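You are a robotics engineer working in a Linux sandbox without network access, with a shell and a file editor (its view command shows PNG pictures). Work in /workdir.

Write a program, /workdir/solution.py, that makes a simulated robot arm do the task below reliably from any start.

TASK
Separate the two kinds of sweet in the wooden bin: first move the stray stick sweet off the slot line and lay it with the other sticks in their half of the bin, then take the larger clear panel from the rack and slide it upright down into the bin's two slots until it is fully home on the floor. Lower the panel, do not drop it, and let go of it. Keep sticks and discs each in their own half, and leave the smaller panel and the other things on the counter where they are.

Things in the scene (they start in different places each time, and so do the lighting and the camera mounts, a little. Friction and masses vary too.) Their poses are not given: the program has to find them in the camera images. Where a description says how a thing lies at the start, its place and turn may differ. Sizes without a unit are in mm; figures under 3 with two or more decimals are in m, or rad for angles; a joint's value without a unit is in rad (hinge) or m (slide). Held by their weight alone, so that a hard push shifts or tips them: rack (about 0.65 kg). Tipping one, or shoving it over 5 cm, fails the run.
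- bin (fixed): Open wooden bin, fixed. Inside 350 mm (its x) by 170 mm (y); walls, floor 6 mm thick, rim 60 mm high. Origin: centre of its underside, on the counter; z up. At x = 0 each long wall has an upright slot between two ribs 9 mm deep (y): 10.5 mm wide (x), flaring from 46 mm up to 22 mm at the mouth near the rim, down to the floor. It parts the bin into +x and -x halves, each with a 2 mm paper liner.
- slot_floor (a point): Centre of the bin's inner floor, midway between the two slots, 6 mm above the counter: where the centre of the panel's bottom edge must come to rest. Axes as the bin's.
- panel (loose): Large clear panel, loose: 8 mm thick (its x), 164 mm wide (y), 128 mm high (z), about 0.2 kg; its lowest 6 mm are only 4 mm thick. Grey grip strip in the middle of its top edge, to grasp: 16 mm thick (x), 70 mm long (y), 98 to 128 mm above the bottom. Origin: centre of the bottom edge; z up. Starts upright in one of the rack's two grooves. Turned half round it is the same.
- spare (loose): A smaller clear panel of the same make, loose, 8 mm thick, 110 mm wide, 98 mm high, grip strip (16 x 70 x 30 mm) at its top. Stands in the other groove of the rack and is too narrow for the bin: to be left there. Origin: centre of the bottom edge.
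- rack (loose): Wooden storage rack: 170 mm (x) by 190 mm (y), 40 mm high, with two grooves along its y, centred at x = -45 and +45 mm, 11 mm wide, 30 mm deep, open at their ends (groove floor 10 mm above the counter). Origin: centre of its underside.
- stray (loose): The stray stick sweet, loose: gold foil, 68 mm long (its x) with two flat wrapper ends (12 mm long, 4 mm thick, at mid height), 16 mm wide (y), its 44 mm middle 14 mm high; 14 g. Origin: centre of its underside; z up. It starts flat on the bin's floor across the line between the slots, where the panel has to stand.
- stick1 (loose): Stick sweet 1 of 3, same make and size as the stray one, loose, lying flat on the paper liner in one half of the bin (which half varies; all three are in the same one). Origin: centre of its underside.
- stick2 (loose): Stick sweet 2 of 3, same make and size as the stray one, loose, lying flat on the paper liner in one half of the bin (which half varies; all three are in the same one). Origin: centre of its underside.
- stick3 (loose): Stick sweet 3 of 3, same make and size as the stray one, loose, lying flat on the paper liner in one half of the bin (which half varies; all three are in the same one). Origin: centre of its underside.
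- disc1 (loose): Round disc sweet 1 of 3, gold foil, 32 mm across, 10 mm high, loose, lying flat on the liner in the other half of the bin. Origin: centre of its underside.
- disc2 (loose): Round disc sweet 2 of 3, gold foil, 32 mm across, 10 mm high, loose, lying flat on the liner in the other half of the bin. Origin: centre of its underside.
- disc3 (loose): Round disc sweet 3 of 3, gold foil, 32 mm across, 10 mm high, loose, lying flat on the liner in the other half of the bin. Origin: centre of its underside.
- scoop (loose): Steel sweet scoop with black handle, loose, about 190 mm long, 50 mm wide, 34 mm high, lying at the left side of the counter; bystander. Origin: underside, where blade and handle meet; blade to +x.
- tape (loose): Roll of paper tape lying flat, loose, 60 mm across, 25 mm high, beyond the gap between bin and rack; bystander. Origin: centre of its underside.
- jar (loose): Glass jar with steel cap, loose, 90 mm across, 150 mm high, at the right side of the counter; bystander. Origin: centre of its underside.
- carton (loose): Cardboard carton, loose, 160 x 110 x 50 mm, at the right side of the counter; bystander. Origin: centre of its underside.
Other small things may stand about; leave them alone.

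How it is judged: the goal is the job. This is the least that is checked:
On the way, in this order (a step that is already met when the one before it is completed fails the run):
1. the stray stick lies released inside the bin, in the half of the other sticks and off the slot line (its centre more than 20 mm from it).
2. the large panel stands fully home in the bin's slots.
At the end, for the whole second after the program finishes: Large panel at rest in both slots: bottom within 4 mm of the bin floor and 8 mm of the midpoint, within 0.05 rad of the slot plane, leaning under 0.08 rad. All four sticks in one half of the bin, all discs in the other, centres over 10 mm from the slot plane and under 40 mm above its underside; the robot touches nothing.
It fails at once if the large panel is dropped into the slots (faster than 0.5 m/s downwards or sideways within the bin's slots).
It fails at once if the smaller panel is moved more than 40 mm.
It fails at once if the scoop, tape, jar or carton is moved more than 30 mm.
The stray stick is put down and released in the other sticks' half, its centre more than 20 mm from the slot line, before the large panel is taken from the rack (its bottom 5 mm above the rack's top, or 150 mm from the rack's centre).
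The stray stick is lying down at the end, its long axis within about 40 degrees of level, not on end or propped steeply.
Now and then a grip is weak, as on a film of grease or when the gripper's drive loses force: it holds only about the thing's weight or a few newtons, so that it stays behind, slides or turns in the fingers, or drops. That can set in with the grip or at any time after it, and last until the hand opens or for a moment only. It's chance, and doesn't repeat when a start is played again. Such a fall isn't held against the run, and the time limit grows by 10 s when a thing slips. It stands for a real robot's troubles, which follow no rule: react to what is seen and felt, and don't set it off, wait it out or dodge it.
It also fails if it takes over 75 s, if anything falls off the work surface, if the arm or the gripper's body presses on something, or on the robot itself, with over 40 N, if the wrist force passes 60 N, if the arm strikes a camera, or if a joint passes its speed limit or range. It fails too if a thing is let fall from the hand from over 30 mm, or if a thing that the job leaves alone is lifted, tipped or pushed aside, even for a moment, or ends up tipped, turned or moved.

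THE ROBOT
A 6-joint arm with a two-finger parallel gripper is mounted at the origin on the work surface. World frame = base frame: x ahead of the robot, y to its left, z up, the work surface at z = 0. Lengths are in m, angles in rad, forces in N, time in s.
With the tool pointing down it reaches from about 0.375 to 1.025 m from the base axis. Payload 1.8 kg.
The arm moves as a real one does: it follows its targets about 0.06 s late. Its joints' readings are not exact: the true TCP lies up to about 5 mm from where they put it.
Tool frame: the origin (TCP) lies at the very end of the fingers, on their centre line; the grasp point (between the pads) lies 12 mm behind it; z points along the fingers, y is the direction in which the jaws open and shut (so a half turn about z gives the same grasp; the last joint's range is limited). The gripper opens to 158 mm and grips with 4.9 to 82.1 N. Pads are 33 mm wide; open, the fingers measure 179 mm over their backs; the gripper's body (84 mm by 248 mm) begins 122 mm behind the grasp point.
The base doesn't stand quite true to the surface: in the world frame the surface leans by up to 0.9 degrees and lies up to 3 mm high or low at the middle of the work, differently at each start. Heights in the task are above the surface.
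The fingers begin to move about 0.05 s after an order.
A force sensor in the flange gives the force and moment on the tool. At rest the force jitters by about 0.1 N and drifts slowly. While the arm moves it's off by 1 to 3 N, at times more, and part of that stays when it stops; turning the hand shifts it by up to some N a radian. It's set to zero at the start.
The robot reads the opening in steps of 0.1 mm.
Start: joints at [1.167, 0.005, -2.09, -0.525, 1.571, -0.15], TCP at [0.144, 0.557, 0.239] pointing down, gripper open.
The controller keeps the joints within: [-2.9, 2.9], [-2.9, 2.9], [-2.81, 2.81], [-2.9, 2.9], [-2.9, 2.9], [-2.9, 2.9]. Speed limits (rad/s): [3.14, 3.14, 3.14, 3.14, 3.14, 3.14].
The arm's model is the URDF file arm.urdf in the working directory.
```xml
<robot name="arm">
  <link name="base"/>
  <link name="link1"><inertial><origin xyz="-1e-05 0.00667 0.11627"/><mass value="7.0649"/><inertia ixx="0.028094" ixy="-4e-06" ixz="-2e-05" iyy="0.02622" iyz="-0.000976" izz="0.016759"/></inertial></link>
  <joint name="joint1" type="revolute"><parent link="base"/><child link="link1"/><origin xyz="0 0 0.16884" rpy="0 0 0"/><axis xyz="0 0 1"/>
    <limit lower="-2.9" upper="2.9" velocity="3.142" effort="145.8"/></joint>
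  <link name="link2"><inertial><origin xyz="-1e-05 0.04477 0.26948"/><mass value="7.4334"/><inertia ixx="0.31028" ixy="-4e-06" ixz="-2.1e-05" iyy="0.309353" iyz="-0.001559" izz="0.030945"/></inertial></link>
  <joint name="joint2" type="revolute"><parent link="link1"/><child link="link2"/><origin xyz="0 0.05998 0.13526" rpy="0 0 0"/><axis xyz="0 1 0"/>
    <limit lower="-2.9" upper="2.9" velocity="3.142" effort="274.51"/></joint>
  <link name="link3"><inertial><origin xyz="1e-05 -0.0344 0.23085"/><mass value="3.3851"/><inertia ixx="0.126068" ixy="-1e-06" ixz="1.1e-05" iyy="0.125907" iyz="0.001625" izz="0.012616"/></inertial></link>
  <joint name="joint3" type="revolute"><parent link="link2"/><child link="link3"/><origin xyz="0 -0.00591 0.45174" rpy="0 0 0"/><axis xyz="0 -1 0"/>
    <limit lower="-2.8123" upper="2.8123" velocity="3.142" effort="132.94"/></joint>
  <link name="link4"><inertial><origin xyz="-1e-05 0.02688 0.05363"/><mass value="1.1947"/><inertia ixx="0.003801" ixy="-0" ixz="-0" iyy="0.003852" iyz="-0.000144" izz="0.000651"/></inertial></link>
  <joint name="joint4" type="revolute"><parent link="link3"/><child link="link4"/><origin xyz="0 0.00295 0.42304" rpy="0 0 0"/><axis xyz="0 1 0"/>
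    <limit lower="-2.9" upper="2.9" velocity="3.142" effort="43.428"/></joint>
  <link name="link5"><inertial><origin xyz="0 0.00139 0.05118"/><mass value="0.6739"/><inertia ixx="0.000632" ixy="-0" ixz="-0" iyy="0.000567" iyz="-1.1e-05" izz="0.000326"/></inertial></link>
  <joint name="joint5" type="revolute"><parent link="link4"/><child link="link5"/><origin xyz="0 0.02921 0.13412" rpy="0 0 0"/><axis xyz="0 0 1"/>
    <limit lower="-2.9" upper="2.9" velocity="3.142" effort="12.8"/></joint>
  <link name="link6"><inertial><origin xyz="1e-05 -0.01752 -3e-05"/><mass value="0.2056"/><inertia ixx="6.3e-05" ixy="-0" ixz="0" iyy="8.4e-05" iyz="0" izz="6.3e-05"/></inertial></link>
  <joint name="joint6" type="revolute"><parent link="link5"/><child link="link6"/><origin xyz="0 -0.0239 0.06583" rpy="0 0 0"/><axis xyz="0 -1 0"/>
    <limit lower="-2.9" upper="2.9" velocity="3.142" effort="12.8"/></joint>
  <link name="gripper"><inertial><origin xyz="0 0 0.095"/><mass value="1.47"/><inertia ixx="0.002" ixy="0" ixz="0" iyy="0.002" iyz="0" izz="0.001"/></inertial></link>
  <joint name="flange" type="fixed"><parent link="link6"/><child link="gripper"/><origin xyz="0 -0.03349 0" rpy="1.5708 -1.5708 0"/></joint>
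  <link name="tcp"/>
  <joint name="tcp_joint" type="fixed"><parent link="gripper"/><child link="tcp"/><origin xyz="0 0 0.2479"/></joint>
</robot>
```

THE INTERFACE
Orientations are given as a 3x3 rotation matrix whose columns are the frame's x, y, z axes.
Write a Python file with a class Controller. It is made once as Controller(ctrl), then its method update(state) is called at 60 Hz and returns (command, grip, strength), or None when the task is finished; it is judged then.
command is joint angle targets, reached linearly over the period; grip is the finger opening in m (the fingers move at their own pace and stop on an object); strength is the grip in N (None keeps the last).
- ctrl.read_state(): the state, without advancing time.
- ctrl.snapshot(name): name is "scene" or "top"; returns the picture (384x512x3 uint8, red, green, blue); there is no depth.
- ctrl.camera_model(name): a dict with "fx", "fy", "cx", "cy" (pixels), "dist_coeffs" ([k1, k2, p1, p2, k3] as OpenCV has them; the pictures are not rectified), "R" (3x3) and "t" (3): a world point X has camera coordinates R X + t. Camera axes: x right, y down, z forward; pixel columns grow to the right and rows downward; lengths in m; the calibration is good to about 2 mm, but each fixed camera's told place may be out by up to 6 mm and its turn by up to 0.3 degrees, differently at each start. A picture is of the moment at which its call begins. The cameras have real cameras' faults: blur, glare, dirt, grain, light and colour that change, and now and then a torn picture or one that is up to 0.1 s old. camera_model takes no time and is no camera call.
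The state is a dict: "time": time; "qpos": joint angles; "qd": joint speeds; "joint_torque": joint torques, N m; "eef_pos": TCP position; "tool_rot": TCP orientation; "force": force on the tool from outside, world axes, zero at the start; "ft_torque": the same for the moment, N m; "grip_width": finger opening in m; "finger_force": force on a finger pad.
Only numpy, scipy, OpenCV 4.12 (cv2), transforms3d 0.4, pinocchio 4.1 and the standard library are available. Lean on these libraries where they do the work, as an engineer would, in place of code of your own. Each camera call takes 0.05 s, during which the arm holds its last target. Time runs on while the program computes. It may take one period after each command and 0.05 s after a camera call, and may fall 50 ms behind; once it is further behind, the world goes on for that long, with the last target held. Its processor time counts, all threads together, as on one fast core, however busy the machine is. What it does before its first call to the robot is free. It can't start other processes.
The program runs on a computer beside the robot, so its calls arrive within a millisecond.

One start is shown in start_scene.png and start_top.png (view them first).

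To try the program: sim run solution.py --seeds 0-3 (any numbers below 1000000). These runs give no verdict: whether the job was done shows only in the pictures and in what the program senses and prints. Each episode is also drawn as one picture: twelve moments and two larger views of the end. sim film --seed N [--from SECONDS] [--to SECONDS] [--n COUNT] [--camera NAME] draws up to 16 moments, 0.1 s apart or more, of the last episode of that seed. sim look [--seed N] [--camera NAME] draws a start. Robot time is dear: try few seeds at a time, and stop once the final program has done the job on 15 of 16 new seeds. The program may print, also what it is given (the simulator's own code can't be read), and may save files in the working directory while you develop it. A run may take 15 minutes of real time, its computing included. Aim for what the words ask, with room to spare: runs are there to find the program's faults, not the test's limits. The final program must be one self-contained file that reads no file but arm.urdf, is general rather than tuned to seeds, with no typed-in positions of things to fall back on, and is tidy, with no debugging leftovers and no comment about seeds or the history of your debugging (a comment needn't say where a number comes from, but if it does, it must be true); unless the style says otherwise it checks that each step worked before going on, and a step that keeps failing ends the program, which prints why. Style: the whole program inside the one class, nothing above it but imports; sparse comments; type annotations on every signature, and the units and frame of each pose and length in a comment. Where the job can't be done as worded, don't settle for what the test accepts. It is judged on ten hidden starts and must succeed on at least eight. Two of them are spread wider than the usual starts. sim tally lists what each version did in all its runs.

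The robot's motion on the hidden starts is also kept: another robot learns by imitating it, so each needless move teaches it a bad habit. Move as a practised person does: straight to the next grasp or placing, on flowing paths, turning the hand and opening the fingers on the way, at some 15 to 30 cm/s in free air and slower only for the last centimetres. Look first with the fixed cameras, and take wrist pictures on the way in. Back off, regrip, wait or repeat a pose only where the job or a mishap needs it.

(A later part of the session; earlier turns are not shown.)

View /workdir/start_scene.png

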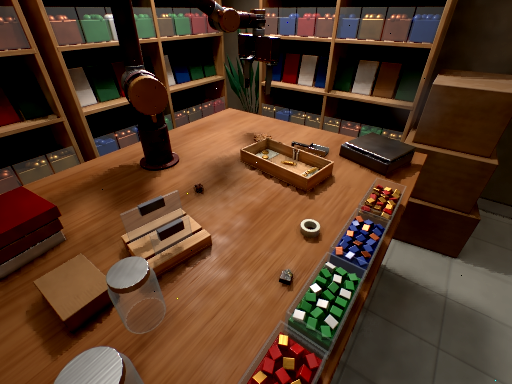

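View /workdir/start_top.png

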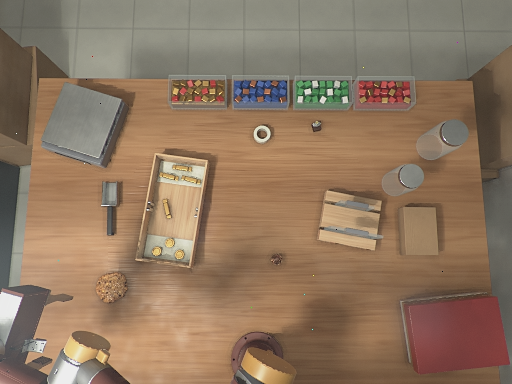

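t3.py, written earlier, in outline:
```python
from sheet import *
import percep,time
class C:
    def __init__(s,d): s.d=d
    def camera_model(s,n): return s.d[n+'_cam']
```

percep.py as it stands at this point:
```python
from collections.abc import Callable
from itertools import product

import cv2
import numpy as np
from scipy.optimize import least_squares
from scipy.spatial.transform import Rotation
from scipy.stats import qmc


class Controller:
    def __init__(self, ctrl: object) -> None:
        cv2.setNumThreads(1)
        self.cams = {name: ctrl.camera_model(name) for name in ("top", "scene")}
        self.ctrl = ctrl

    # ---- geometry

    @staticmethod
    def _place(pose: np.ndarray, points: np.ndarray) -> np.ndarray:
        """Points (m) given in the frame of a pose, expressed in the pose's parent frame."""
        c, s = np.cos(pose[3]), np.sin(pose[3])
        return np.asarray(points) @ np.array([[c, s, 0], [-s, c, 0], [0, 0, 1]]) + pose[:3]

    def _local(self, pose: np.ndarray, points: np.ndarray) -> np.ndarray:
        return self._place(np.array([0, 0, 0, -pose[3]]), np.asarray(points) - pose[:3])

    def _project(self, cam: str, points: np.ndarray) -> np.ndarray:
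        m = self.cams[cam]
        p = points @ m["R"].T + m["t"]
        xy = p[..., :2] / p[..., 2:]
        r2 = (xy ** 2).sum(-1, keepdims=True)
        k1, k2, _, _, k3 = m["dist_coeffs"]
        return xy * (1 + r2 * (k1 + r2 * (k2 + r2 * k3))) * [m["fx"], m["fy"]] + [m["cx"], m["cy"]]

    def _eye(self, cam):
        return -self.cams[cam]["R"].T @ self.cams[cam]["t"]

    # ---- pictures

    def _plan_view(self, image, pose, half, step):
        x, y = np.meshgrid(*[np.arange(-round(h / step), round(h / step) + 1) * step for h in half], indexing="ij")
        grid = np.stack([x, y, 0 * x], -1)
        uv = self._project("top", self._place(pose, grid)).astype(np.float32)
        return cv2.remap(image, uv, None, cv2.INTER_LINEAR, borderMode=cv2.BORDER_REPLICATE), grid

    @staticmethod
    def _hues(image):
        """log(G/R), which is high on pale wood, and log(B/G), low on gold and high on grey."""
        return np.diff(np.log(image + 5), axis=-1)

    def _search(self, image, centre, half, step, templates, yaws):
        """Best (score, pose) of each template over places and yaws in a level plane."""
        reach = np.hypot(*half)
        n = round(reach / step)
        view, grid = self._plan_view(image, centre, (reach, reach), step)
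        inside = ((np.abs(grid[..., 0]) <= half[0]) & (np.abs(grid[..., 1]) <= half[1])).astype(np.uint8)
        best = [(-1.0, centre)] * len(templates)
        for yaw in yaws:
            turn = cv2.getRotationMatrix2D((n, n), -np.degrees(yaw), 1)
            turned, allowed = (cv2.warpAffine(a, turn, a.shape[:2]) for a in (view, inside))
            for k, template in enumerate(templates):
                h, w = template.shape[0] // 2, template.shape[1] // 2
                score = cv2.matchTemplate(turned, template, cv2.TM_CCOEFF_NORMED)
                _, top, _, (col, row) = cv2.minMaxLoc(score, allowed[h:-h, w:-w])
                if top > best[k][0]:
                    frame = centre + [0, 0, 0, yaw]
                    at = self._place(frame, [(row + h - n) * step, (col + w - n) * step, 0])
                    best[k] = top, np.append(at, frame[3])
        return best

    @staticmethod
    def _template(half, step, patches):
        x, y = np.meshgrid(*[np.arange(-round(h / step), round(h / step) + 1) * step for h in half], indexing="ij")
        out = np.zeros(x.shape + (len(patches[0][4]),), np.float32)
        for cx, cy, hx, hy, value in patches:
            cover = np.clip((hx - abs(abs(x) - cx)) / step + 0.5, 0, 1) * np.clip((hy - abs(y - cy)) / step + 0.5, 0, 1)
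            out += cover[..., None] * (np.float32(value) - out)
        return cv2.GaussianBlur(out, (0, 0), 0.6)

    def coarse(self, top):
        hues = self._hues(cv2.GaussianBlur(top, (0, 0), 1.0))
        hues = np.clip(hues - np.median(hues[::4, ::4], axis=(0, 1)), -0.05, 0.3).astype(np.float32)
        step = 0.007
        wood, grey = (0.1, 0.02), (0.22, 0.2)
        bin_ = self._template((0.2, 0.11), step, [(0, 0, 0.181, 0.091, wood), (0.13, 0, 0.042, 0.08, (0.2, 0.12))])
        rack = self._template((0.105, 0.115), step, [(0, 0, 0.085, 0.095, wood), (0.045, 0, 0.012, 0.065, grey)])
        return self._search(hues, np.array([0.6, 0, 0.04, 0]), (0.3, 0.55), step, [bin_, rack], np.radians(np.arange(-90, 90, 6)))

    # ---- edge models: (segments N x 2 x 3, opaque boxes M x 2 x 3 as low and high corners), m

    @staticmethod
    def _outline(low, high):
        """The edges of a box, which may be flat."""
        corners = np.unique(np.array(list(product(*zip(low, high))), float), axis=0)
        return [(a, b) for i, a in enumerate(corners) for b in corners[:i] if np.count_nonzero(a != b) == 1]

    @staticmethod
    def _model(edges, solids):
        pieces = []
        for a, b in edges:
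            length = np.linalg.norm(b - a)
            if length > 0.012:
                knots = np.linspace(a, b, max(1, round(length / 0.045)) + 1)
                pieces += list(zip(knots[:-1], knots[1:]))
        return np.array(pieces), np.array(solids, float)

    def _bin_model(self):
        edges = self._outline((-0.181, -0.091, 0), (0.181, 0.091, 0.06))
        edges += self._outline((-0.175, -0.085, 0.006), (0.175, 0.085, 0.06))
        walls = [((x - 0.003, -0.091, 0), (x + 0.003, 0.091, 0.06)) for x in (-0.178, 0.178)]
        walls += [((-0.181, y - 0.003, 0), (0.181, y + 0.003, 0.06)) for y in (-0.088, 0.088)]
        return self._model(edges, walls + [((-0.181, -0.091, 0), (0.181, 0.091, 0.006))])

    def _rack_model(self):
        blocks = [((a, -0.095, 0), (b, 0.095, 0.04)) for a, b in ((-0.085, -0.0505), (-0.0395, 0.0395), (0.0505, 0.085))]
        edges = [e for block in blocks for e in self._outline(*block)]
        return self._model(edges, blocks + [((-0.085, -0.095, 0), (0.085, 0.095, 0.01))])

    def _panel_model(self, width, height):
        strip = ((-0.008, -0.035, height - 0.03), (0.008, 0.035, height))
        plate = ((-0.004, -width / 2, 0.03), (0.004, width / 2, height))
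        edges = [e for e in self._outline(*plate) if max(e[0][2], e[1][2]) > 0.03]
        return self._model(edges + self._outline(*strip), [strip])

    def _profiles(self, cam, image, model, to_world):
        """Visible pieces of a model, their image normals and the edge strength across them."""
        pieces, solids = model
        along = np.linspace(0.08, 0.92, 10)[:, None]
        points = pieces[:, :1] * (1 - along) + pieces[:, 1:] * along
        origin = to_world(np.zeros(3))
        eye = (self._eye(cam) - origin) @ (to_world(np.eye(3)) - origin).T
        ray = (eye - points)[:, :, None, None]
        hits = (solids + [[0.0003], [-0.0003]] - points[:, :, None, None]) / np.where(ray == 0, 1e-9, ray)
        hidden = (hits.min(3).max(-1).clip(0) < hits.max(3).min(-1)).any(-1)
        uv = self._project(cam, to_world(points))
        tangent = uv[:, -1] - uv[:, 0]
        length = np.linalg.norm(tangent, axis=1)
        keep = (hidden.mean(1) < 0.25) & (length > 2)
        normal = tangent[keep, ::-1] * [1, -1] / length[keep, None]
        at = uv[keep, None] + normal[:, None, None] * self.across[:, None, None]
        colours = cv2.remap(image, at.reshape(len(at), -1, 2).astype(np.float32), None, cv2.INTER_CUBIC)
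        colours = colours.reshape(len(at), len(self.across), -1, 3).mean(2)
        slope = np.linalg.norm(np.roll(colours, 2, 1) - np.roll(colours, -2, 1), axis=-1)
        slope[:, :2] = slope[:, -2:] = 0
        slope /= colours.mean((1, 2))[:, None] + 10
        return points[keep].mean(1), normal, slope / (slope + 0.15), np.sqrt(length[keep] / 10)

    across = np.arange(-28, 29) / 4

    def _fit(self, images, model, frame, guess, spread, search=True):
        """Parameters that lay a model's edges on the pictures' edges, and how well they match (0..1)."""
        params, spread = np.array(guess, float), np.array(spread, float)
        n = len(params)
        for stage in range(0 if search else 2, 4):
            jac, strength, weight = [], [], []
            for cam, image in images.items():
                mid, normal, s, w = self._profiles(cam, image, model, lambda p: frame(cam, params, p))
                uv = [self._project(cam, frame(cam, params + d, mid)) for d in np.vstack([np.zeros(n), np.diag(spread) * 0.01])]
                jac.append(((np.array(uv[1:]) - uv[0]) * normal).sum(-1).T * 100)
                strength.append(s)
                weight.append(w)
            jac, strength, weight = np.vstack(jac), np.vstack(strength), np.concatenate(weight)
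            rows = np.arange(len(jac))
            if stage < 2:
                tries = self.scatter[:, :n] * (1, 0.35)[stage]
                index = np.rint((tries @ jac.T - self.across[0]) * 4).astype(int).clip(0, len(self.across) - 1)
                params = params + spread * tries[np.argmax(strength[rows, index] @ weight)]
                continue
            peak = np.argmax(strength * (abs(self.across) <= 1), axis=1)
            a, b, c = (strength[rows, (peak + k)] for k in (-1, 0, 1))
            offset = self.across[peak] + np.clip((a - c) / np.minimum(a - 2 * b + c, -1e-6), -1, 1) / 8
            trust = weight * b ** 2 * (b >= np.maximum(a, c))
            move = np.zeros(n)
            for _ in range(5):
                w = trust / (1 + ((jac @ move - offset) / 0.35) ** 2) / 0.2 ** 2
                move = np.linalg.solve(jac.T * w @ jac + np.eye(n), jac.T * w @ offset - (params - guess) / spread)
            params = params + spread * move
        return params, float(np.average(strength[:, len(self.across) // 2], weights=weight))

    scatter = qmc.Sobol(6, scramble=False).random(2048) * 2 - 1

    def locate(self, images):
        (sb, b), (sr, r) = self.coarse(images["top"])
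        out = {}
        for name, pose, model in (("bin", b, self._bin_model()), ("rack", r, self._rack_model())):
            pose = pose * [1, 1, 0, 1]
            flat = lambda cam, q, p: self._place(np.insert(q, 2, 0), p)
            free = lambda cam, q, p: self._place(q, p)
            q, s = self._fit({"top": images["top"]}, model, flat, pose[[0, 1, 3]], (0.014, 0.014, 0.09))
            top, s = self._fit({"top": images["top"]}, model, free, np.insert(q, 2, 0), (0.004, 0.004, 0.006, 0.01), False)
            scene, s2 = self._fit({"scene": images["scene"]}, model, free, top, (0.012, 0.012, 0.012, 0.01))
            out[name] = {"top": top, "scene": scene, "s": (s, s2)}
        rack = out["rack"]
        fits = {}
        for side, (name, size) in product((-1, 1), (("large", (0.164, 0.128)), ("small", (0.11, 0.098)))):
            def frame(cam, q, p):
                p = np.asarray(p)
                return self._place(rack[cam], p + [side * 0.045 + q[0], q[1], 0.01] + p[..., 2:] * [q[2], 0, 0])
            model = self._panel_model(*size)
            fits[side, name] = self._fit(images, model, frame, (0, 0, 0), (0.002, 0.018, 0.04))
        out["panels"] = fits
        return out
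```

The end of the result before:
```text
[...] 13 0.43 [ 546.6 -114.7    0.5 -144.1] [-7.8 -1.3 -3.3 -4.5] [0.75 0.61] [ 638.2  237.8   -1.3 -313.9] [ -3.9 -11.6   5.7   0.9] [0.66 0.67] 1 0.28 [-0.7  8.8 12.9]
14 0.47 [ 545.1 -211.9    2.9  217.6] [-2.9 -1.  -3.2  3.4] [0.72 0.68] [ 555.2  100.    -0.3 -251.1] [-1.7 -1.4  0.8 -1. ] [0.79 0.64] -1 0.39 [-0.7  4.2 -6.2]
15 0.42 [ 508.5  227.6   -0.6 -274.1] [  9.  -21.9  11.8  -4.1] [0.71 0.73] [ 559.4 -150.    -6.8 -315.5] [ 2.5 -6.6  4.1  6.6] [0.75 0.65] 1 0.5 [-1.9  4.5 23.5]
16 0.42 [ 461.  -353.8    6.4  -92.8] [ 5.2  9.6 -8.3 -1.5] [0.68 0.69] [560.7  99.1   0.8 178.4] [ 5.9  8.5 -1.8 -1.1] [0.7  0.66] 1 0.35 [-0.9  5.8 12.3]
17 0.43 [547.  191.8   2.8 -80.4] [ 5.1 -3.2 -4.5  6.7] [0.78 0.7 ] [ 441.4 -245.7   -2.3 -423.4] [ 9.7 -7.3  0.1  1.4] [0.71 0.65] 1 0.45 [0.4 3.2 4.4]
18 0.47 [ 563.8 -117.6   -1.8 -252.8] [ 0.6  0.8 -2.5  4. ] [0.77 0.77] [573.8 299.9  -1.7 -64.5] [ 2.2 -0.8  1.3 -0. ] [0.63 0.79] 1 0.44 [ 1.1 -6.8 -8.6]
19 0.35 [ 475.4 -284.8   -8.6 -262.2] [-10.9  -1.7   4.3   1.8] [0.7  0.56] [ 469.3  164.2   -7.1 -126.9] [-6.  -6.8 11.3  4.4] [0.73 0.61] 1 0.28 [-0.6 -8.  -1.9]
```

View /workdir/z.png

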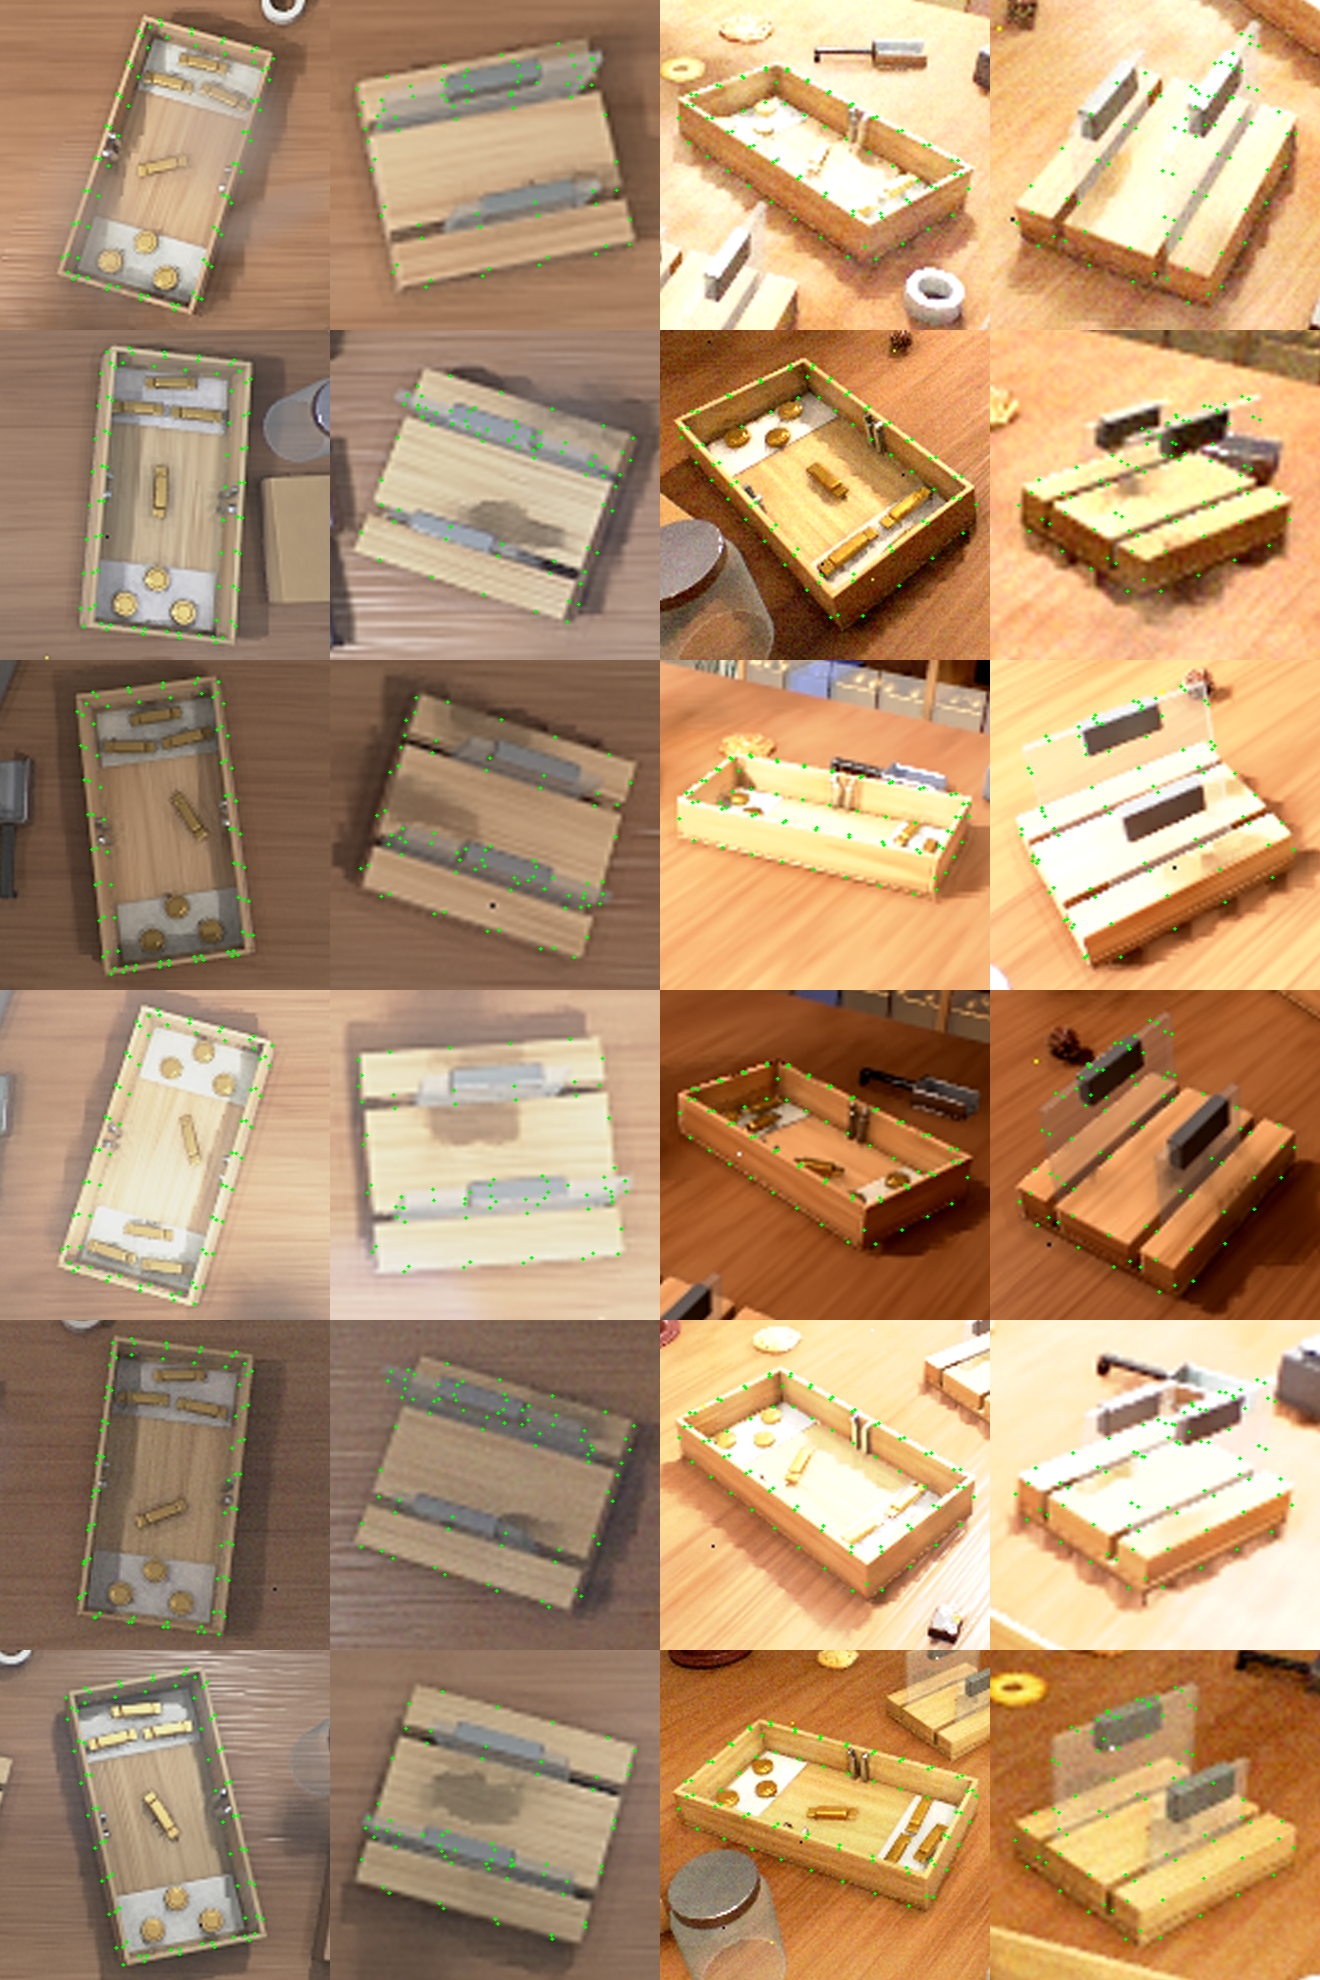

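```bash
cd /workdir; cat > t4.py <<'E'
from t3 import *
T=[];import pickle
for i in range(20):
    d=load(i);c=percep.Controller(C(d));ims={n:np.mean(d[n],0).astype(np.float32) for n in('top','scene')}
    r=c.locate(ims);b=r['bin']['top']
    hues=c._hues(ims['top'])
    v,g=c._plan_view(hues[...,1].copy(),b+[0,0,.018,0],(.176,.086),.002)
    w,g=c._plan_view(ims['top'],b+[0,0,.018,0],(.176,.086),.002)
    gold=np.median(v[50:127])-v
    T.append(np.vstack([w[...,::-1],np.repeat(np.clip(gold*400+100,0,255)[...,None],3,2)]))
cv2.imwrite('z.png',cv2.resize(np.vstack([np.hstack(T[:10]),np.hstack(T[10:])]).astype(np.uint8),None,fx=2,fy=2))
E
python3 t4.py
```

View /workdir/z.png

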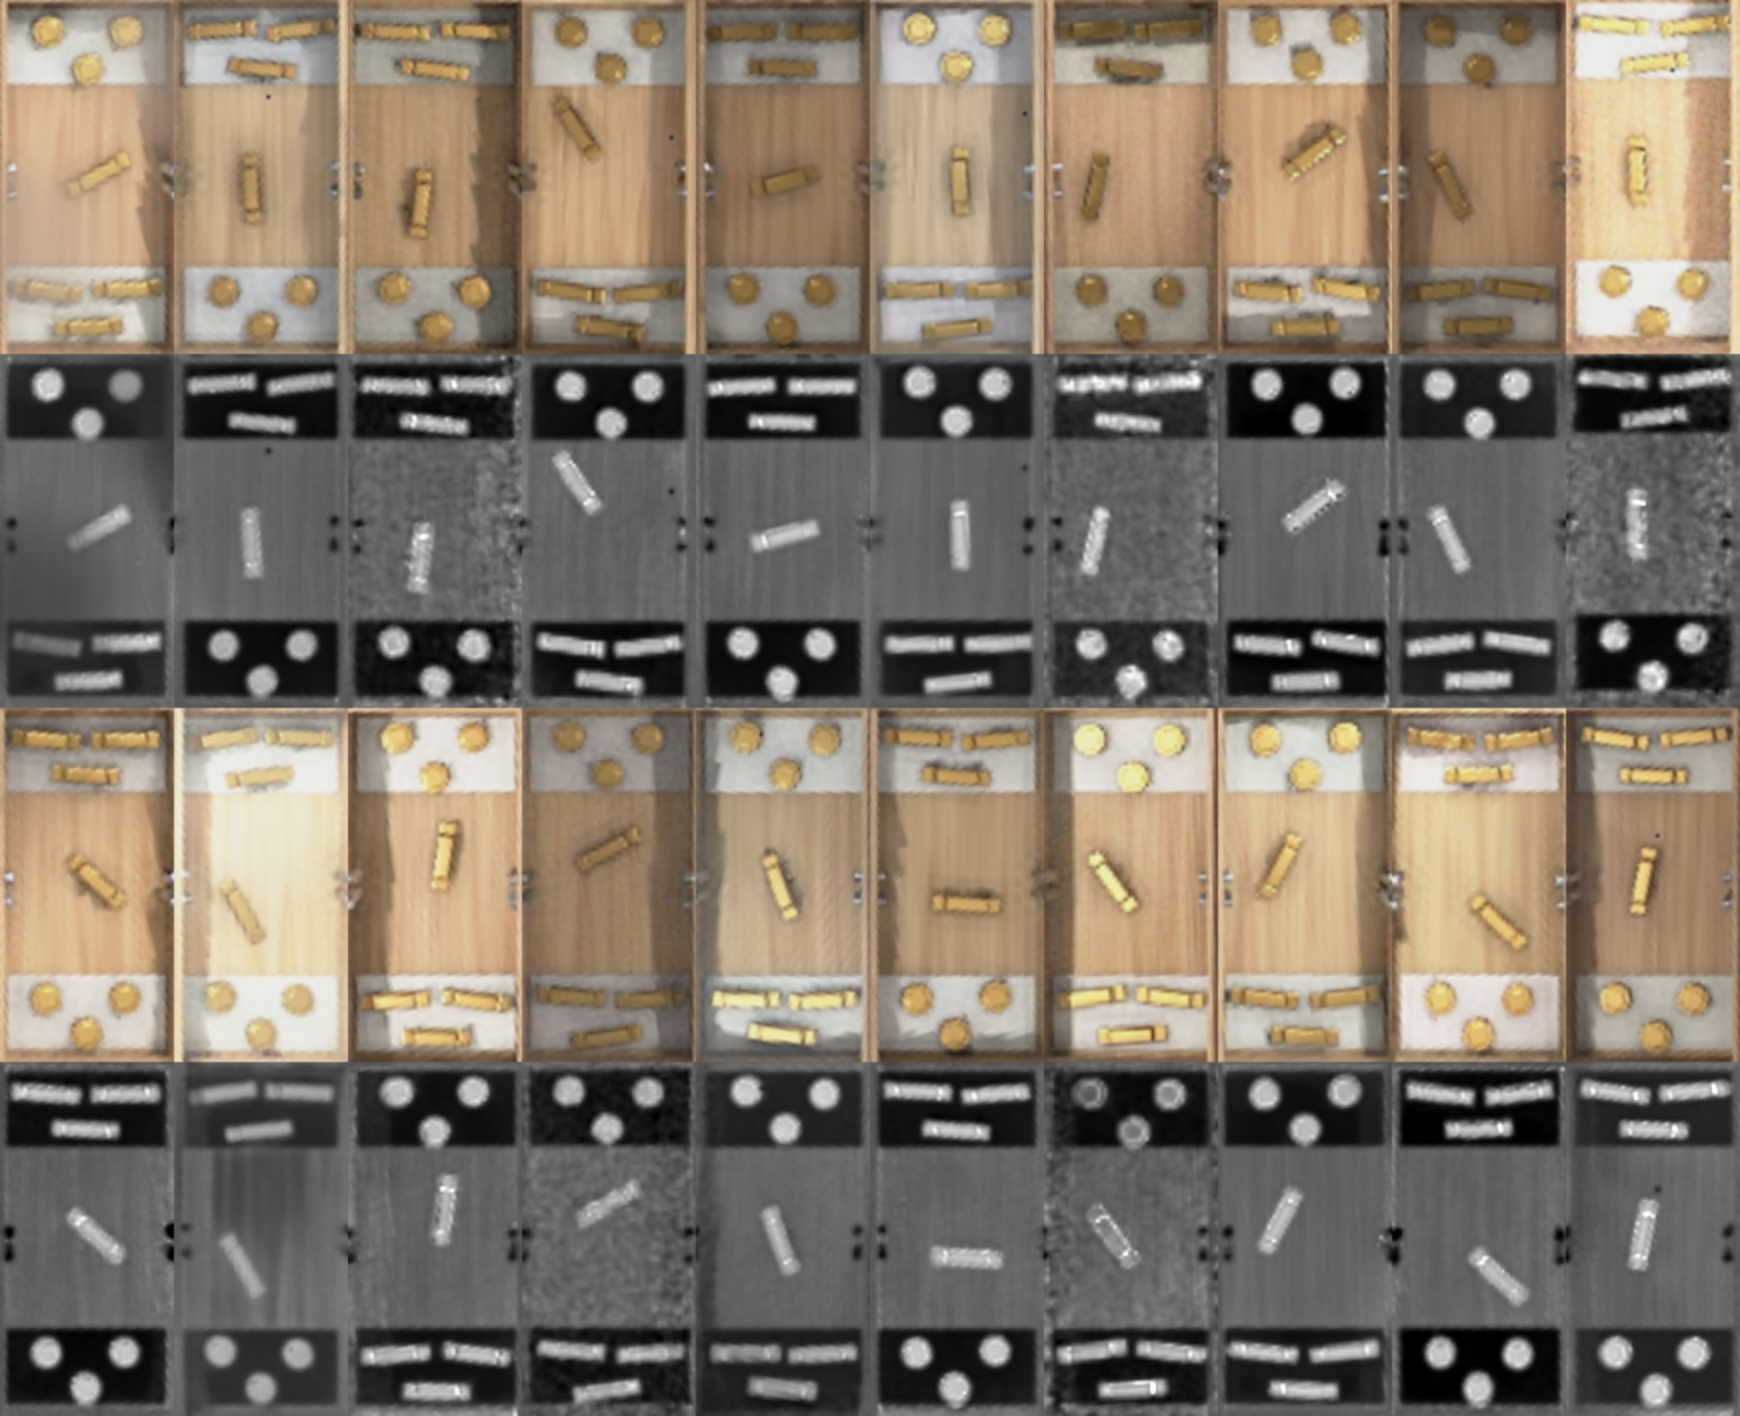

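```bash
cd /workdir; cat > mot.py <<'E'

    # ---- sweets
    def _gold(self, top):
        return (np.log(top + 5) @ np.float32([-0.4, 1.4, -1]))

    def _find_stick(self, top, centre, half):
        step = 0.0025
        template = self._template((0.042, 0.016), step, [(0, 0, 0.034, 0.008, (1,))])
        gold = self._gold(top)
        (score, pose), = self._search(gold, centre, half, step, [template], np.radians(np.arange(-90, 90, 10)))
        template = self._template((0.042, 0.016), 0.001, [(0, 0, 0.034, 0.008, (1,))])
        (_, pose), = self._search(gold, pose, (0.004, 0.004), 0.001, [template], np.radians(np.arange(-8, 9, 2)))
        return score, pose

    # ---- motion
    def _rot(self, hand):
        return Rotation.from_euler("ZYX", hand[3:6]).as_matrix() @ np.array([[0, 1, 0], [1, 0, 0], [0, 0, -1.0]])

    def _ik(self, hand):
        goal = pin.SE3(self._rot(hand), hand[:3].copy())
        q = self.q.copy()
        for _ in range(3):
            jac = pin.computeFrameJacobian(self.arm, self.data, q, self.tcp)
            pin.framesForwardKinematics(self.arm, self.data, q)
            q += np.linalg.solve(jac.T @ jac + 1e-6 * np.eye(6), jac.T @ pin.log(self.data.oMf[self.tcp].actInv(goal)).vector)
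        return q

    def _path(self, points, cruise=0.28, first=0.1, last=0.03):
        points = np.vstack([self.hand, points])
        k = min(2, len(points) - 1)
        knots = np.r_[[0] * k, np.linspace(0, 1, len(points) - k + 1), [1] * k]
        dense = BSpline(knots, points, k)(np.linspace(0, 1, 400))
        step = np.linalg.norm(np.diff(dense[:, :3], axis=0), axis=1)
        s = np.cumsum(step)
        speed = np.minimum(cruise, np.minimum(first + 5 * s, last + 5 * (s[-1] - s - 0.008).clip(0)))
        dt = np.hypot(step / speed, np.linalg.norm(np.diff(dense[:, 3:6], axis=0), axis=1) / 2.0) + 1e-9
        t = np.r_[0, np.cumsum(dt)]
        ticks = np.arange(-0.15, t[-1] + 0.17, 1 / 60)
        track = np.stack([np.interp(ticks, t, c) for c in dense.T], 1)
        window = np.hanning(19)
        return convolve1d(track, window / window.sum(), axis=0, mode="nearest")

    def _follow(self, track, guard=None):
        for i, hand in enumerate(track):
            if guard and guard(): return True
            self.hand = hand.copy()
            yield
        return False

    def _wait(self, t):
        for _ in range(round(t * 60)): yield

    def _touch(self, depth, speed=0.025, f=3):
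        f0 = self.state["force"][2]
        for _ in range(int(depth / speed * 60)):
            if self.state["force"][2] - f0 > f: return True
            self.hand[2] -= speed / 60
            yield
        return False

    def shot(self, tag):
        self.pics[tag] = ({n: self.ctrl.snapshot(n) for n in self.cams}, self.state)
        print(tag, self.state['time'], self.hand.round(4), self.state['eef_pos'].round(4), self.state['force'].round(1), self.state['grip_width'])

    def _job(self):
        ims = {n: np.mean([self.ctrl.snapshot(n) for _ in range(2)], 0).astype(np.float32) for n in self.cams}
        self.pics['start']=(ims,self.state)
        r = self.locate(ims); self.pics['r']=r
        b, rack, f = r["bin"]["top"], r["rack"]["top"], r["panels"]
        side = max((-1, 1), key=lambda s: f[s, "large"][1] + f[-s, "small"][1])
        panel = np.append(self._place(rack, [side * 0.045, f[side, "large"][0][1], 0.01]), rack[3])
        sc, stick = self._find_stick(ims["top"], b + [0, 0, 0.017, 0], (0.065, 0.06))
        half = max((-1, 1), key=lambda s: self._find_stick(ims["top"], np.append(self._place(b, [s * 0.13, 0, 0.019]), b[3]), (0.035, 0.05))[0])
        print(b, panel, sc, stick, half)
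        yield
        H = lambda p, z, yaw, g: np.array([p[0], p[1], z, yaw, 0, 0, g])
        yaw = (stick[3] + np.pi / 2 - b[3] + 2.2) % np.pi - 2.2 + b[3]
        fl = b[2] + 0.006
        mid = (self.hand[:2] + stick[:2]) / 2; mid *= max(1, 0.55 / np.linalg.norm(mid))
        yield from self._follow(self._path([H(mid, 0.24, (yaw + self.hand[3]) / 2, 0.09), H(stick, 0.2, yaw, 0.05), H(stick, fl + 0.08, yaw, 0.05)]))
        yield from self._wait(0.3); self.shot('above_stick')
        yield from self._follow(self._path([H(stick, fl + 0.012, yaw, 0.05)]))
        yield from self._touch(0.025); yield from self._wait(0.2); self.shot('touch')
        fl = self.state['eef_pos'][2]
        self.hand[2] += 0.003; self.hand[6] = 0; self.strength = 15
        yield from self._wait(0.8); self.shot('closed')
        z = self.hand[2]
        put = self._place(b, [half * 0.066, 0, 0])
        yield from self._follow(self._path([H(stick, z + 0.04, yaw, 0), H(put, z + 0.04, b[3], 0), H(put, z, b[3], 0)]))
        yield from self._wait(0.2); self.hand[6] = 0.028
        yield from self._wait(0.3); self.shot('released')
        yield from self._follow(self._path([H(put, 0.1, b[3], 0.028), H(put, 0.22, b[3], 0.05), H(panel, 0.22, panel[3], 0.05), H(panel, 0.17, panel[3], 0.05)]))
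        yield from self._wait(0.3); self.shot('above_panel')
        yield from self._follow(self._path([H(panel, panel[2] + 0.098, panel[3], 0.05)]))
        yield from self._wait(0.3); self.shot('at_panel')
        self.hand[6] = 0; self.strength = 50
        yield from self._wait(0.8); self.shot('gripped')
        yield from self._follow(self._path([H(panel, 0.17, panel[3], 0), H(panel, 0.24, panel[3], 0), H(b, 0.24, b[3], 0), H(b, fl + 0.054 + 0.098 + 0.02, b[3], 0)]))
        yield from self._wait(0.3); self.shot('above_slot')
        yield from self._touch(0.09, 0.025, 6)
        yield from self._wait(0.3); self.shot('down')
        self.hand[6] = 0.05
        yield from self._wait(0.5)
        yield from self._follow(self._path([H(b, 0.22, b[3], 0.05)]))
        self.shot('end')

    def update(self, state):
        self.state = state
        if not hasattr(self, 'job'):
            self.arm = pin.buildModelFromUrdf("arm.urdf"); self.data = self.arm.createData(); self.tcp = self.arm.getFrameId("tcp")
            self.q = state["qpos"].copy()
            e = Rotation.from_matrix(state["tool_rot"] @ np.array([[0, 1, 0], [1, 0, 0], [0, 0, -1.0]])).as_euler("ZYX")
            self.hand = np.r_[state["eef_pos"], e, 0.158]
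            self.strength = 20; self.pics = {}; self.log = []
            self.job = self._job()
        try: next(self.job)
        except StopIteration:
            import pickle, time
            name = 'data/r_%d.pkl' % time.time_ns(); print(name)
            pickle.dump(dict(pics=self.pics, log=self.log, cams=self.cams), open(name, 'wb'))
            return None
        self.q = self._ik(self.hand)
        self.log.append((state, self.hand.copy()))
        return self.q, self.hand[6], self.strength
E
(echo "import pinocchio as pin
from scipy.interpolate import BSpline
from scipy.ndimage import convolve1d"; cat percep.py mot.py) > exp1.py; sim run exp1.py --seeds 0-1
```

```text
seed 0: stopped at 0.20 s: the program stopped with an error, or used up its computing time (0.2 s)
  peaks (forces smoothed over 0.04 s; joint_speed as a share of its limit): {'wrist_N': 0.7, 'joint_speed': 0.0}
  printed:
    Traceback (most recent call last):
      File "/workdir/exp1.py", line 322, in update
        try: next(self.job)
             ~~~~^^^^^^^^^^
      File "/workdir/exp1.py", line 278, in _job
        sc, stick = self._find_stick(ims["top"], b + [0, 0, 0.017, 0], (0.065, 0.06))
                    ~~~~~~~~~~~~~~~~^^^^^^^^^^^^^^^^^^^^^^^^^^^^^^^^^^^^^^^^^^^^^^^^^
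      File "/workdir/exp1.py", line 218, in _find_stick
        (_, pose), = self._search(gold, pose, (0.004, 0.004), 0.001, [template], np.radians(np.arange(-8, 9, 2)))
                     ~~~~~~~~~~~~^^^^^^^^^^^^^^^^^^^^^^^^^^^^^^^^^^^^^^^^^^^^^^^^^^^^^^^^^^^^^^^^^^^^^^^^^^^^^^^^
      File "/workdir/exp1.py", line 68, in _search
        _, top, _, (col, row) = cv2.minMaxLoc(score, allowed[h:-h, w:-w])
                                ~~~~~~~~~~~~~^^^^^^^^^^^^^^^^^^^^^^^^^^^^
    cv2.error: OpenCV(4.12.0) /io/opencv/modules/core/src/matrix_iterator.cpp:71: error: (-215:Assertion failed) A.size == arrays[i0]->size in function 'init'
seed 1: stopped at 0.20 s: the program stopped with an error, or used up its computing time (0.2 s)
  peaks (forces smoothed over 0.04 s; joint_speed as a share of its limit): {'wrist_N': 0.26, 'joint_speed': 0.0}
  printed:
    Traceback (most recent call last):
      File "/workdir/exp1.py", line 322, in update
        try: next(self.job)
             ~~~~^^^^^^^^^^
      File "/workdir/exp1.py", line 278, in _job
        sc, stick = self._find_stick(ims["top"], b + [0, 0, 0.017, 0], (0.065, 0.06))
                    ~~~~~~~~~~~~~~~~^^^^^^^^^^^^^^^^^^^^^^^^^^^^^^^^^^^^^^^^^^^^^^^^^
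      File "/workdir/exp1.py", line 218, in _find_stick
        (_, pose), = self._search(gold, pose, (0.004, 0.004), 0.001, [template], np.radians(np.arange(-8, 9, 2)))
                     ~~~~~~~~~~~~^^^^^^^^^^^^^^^^^^^^^^^^^^^^^^^^^^^^^^^^^^^^^^^^^^^^^^^^^^^^^^^^^^^^^^^^^^^^^^^^
      File "/workdir/exp1.py", line 68, in _search
        _, top, _, (col, row) = cv2.minMaxLoc(score, allowed[h:-h, w:-w])
                                ~~~~~~~~~~~~~^^^^^^^^^^^^^^^^^^^^^^^^^^^^
    cv2.error: OpenCV(4.12.0) /io/opencv/modules/core/src/matrix_iterator.cpp:71: error: (-215:Assertion failed) A.size == arrays[i0]->size in function 'init'
2 run
```

```bash
cd /workdir; python3 - <<'E'
s=open('percep.py').read()
a=s.index('    def _search'); b=s.index('    @staticmethod\n    def _template')
s=s[:a]+'''    def _search(self, image, centre, half, step, template, yaws):
        """Best score and pose of a template over places and yaws in a level plane."""
        rim = np.array(template.shape[:2]) // 2
        view, grid = self._plan_view(image, centre, np.add(half, np.hypot(*rim) * step), step)
        inside = (np.abs(grid[..., :2]) <= half).all(-1).astype(np.uint8)
        best = -1.0, centre
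        for yaw in yaws:
            turn = np.array([[np.cos(yaw), np.sin(yaw)], [-np.sin(yaw), np.cos(yaw)]])
            mid = np.ceil(np.abs(turn) @ half / step).astype(int)
            turned, allowed = (
                cv2.warpAffine(a, np.c_[turn, np.array(a.shape[1::-1]) // 2 - turn @ n[::-1]], 2 * n[::-1] + 1,
                               flags=cv2.INTER_LINEAR | cv2.WARP_INVERSE_MAP)
                for a, n in ((view, mid + rim), (inside, mid)))
            _, score, _, peak = cv2.minMaxLoc(cv2.matchTemplate(turned, template, cv2.TM_CCOEFF_NORMED), allowed)
            if score > best[0]:
                frame = centre + [0, 0, 0, yaw]
                best = score, np.append(self._place(frame, np.append((peak[::-1] - mid) * step, 0)), frame[3])
        return best

'''+s[b:]
s=s.replace("return self._search(hues, np.array([0.6, 0, 0.04, 0]), (0.3, 0.55), step, [bin_, rack], np.radians(np.arange(-90, 90, 6)))","return [self._search(hues, np.array([0.57, 0, 0.04, 0]), (0.25, 0.5), step, t, np.radians(np.arange(-90, 90, 6))) for t in (bin_, rack)]")
open('percep.py','w').write(s)
s=open('mot.py').read()
s=s.replace("(score, pose), =","score, pose =").replace("(_, pose), =","_, pose =").replace("[template]","template")
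open('mot.py','w').write(s)
E
(echo "import pinocchio as pin
from scipy.interpolate import BSpline
from scipy.ndimage import convolve1d"; cat percep.py mot.py) > exp1.py
cat > t5.py <<'E'
from t3 import *
import exp1
for i in range(20):
    d=load(i);c=exp1.Controller(C(d));ims={n:np.mean(d[n],0).astype(np.float32) for n in('top','scene')}
    t=time.process_time();r=c.locate(ims);b=r['bin']['top'];t1=time.process_time()
    sc,st=c._find_stick(ims["top"], b + [0, 0, 0.017, 0], (0.065, 0.06))
    h=[c._find_stick(ims["top"], np.append(c._place(b, [s * 0.13, 0, 0.019]), b[3]), (0.035, 0.05))[0] for s in(-1,1)]
    print(i,round(t1-t,2),round(time.process_time()-t1,2),b.round(3),round(sc,2),c._local(b,st[:3]).round(3),round(st[3]-b[3],2),np.round(h,2))
E
python3 t5.py && sim run exp1.py --seeds 0-1
```

```text
0 0.47 0.05 [ 0.556  0.175  0.005 -0.295] 0.87 [-0.004  0.014  0.017] -1.05 [0.48 0.95]
1 0.48 0.06 [ 0.489 -0.237 -0.006  0.272] 0.94 [ 0.012 -0.009  0.017] 0.07 [0.91 0.55]
2 0.5 0.05 [ 0.551  0.18   0.005 -0.246] 0.86 [ 0.027 -0.015  0.017] -0.1 [0.94 0.56]
3 0.51 0.04 [ 0.447 -0.306 -0.001  0.046] 0.92 [-0.048 -0.032  0.017] 0.59 [0.48 0.94]
4 0.49 0.03 [ 0.535  0.27  -0.004 -0.26 ] 0.94 [0.005 0.002 0.017] -1.33 [0.95 0.55]
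5 0.51 0.04 [ 0.459 -0.339 -0.01  -0.133] 0.96 [0.004 0.003 0.017] 0.03 [0.48 0.96]
6 0.5 0.06 [ 0.488  0.301  0.002 -0.075] 0.93 [ 0.01  -0.036  0.017] -0.21 [0.9  0.51]
7 0.5 0.05 [ 0.534 -0.15  -0.001 -0.164] 0.94 [-0.025  0.009  0.017] -0.91 [0.49 0.96]
8 0.4 0.04 [0.5   0.283 0.001 0.169] 0.94 [ 0.009 -0.029  0.017] 0.42 [0.48 0.96]
9 0.38 0.05 [ 0.514 -0.263  0.001  0.166] 0.88 [ 0.006 -0.016  0.017] 0.03 [0.91 0.45]
10 0.36 0.03 [ 0.552  0.138  0.    -0.216] 0.95 [-0.003  0.009  0.017] 0.84 [0.97 0.55]
11 0.38 0.03 [ 0.464  0.269 -0.003 -0.279] 0.95 [ 0.027 -0.018  0.017] 0.52 [0.92 0.53]
12 0.34 0.03 [ 0.538 -0.177  0.001 -0.198] 0.93 [-0.029  0.01   0.017] -0.1 [0.48 0.95]
13 0.36 0.04 [ 0.547 -0.115  0.001 -0.144] 0.9 [-0.036 -0.     0.017] -1.05 [0.5  0.92]
14 0.33 0.03 [ 0.545 -0.212  0.003  0.218] 0.95 [ 0.002 -0.003  0.017] 0.35 [0.49 0.96]
15 0.32 0.03 [ 0.508  0.228 -0.001 -0.274] 0.92 [0.019 0.01  0.017] -1.64 [0.94 0.52]
16 0.45 0.05 [ 0.461 -0.354  0.006 -0.093] 0.87 [-0.002 -0.018  0.017] 0.63 [0.47 0.95]
17 0.47 0.06 [ 0.547  0.192  0.003 -0.08 ] 0.96 [-0.019 -0.025  0.017] -0.49 [0.48 0.95]
18 0.46 0.03 [ 0.564 -0.118 -0.002 -0.253] 0.93 [0.038 0.019 0.017] 0.8 [0.96 0.57]
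19 0.35 0.03 [ 0.475 -0.285 -0.009 -0.262] 0.93 [-0.004 -0.01   0.017] -0.17 [0.95 0.54]
seed 0: ran (22.87 s, 0.21 s of it while the program computed)
  peaks (forces smoothed over 0.04 s; joint_speed as a share of its limit): {'wrist_N': 28.29, 'joint_speed': 0.37}
  printed:
    [ 0.55591395  0.17460581  0.00528336 -0.29524294] [ 0.65439689 -0.16243816  0.00987507  0.1859697 ] 0.8728334307670593 [ 0.55664084  0.18914787  0.02228336 -1.34244049] 1
    above_stick 3.8917 [0.5566 0.1891 0.0913 0.2284 0.     0.     0.05  ] [0.5568 0.1891 0.0914] [-3.  -0.1 -0.3] 0.050050000000000004
    touch 5.8083 [0.5566 0.1891 0.0116 0.2284 0.     0.     0.05  ] [0.5569 0.1893 0.013 ] [-17.8  -3.7  22.7] 0.04983
    closed 6.7083 [0.5566 0.1891 0.0146 0.2284 0.     0.     0.    ] [0.5558 0.1891 0.014 ] [-3.2  0.1 -0.7] 0.01595
    released 8.7417 [ 0.6191  0.1554  0.0146 -0.2952  0.      0.      0.028 ] [0.6191 0.1555 0.0147] [-0.1 -0.3  0.3] 0.02794
    above_panel 11.9083 [ 0.6544 -0.1624  0.17    0.186   0.      0.      0.05  ] [ 0.6548 -0.1626  0.1704] [-2.5 -0.4  0.4] 0.050050000000000004
    at_panel 13.425 [ 0.6544 -0.1624  0.1079  0.186   0.      0.      0.05  ] [ 0.6546 -0.1626  0.108 ] [-2.7 -0.3  0.3] 0.050050000000000004
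    gripped 14.325 [ 0.6544 -0.1624  0.1079  0.186   0.      0.      0.    ] [ 0.6544 -0.1624  0.1078] [-2.3  0.1 -0.8] 0.01584
    above_slot 17.3917 [ 0.5559  0.1746  0.185  -0.2952  0.      0.      0.    ] [0.556  0.1747 0.185 ] [ 0.5 -0.7 -1.8] 0.01584
    down 19.675 [ 0.5559  0.1746  0.1379 -0.2952  0.      0.      0.    ] [0.557  0.1753 0.14  ] [-9.7 -3.2 14.8] 0.01584
    end 21.475 [ 0.5559  0.1746  0.22   -0.2952  0.      0.      0.05  ] [0.556  0.1747 0.2201] [ 0.2  0.2 -0.1] 0.050050000000000004
    data/r_1799215523736505318.pkl
seed 1: ran (24.4 s, 0.23 s of it while the program computed)
  peaks (forces smoothed over 0.04 s; joint_speed as a share of its limit): {'wrist_N': 35.54, 'joint_speed': 0.64}
  printed:
    [ 0.48898628 -0.23749759 -0.00554809  0.27231401] [ 0.49238132  0.18856622  0.00879593 -0.05414294] 0.9379556179046631 [ 0.50337979 -0.24282505  0.01145191  0.34212718] -1
    above_stick 5.2167 [ 0.5034 -0.2428  0.0805 -1.2287  0.      0.      0.05  ] [ 0.5036 -0.243   0.0806] [-3.4 -0.5  0.5] 0.050050000000000004
    touch 6.8667 [ 0.5034 -0.2428  0.0075 -1.2287  0.      0.      0.05  ] [ 0.5037 -0.2432  0.0092] [-18.2   8.3  32.9] 0.050050000000000004
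    closed 7.7667 [ 0.5034 -0.2428  0.0105 -1.2287  0.      0.      0.    ] [ 0.5025 -0.2422  0.0096] [-3.5 -0.6 -0. ] 0.01595
    released 10.1667 [ 0.4254 -0.2552  0.0105  0.2723  0.      0.      0.028 ] [ 0.427  -0.2548  0.0109] [ 5.4  1.3 -3. ] 0.02783
    above_panel 13.7667 [ 0.4924  0.1886  0.17   -0.0541  0.      0.      0.05  ] [0.4928 0.1887 0.1704] [ 1.2  0.8 -0. ] 0.050050000000000004
    at_panel 15.2833 [ 0.4924  0.1886  0.1068 -0.0541  0.      0.      0.05  ] [0.4925 0.1886 0.1068] [ 0.5  0.3 -0.2] 0.050050000000000004
    gripped 16.1833 [ 0.4924  0.1886  0.1068 -0.0541  0.      0.      0.    ] [0.4926 0.1885 0.1069] [ 0.6  0.7 -0.3] 0.01595
    above_slot 19.5 [ 0.489  -0.2375  0.1812  0.2723  0.      0.      0.    ] [ 0.4891 -0.2378  0.1814] [ 1.5  1.6 -1.2] 0.01595
    down 21.2333 [ 0.489  -0.2375  0.1479  0.2723  0.      0.      0.    ] [ 0.4912 -0.2384  0.15  ] [0.8 2.2 6.9] 0.01584
    end 23.0 [ 0.489  -0.2375  0.22    0.2723  0.      0.      0.05  ] [ 0.489  -0.2374  0.22  ] [1.4 1.7 0.1] 0.050050000000000004
    data/r_1799215525184855127.pkl
seed 0 drawn, picture: /workdir/pics/film_24_0.png
seed 1 drawn, picture: /workdir/pics/film_24_1.png
2 run
```

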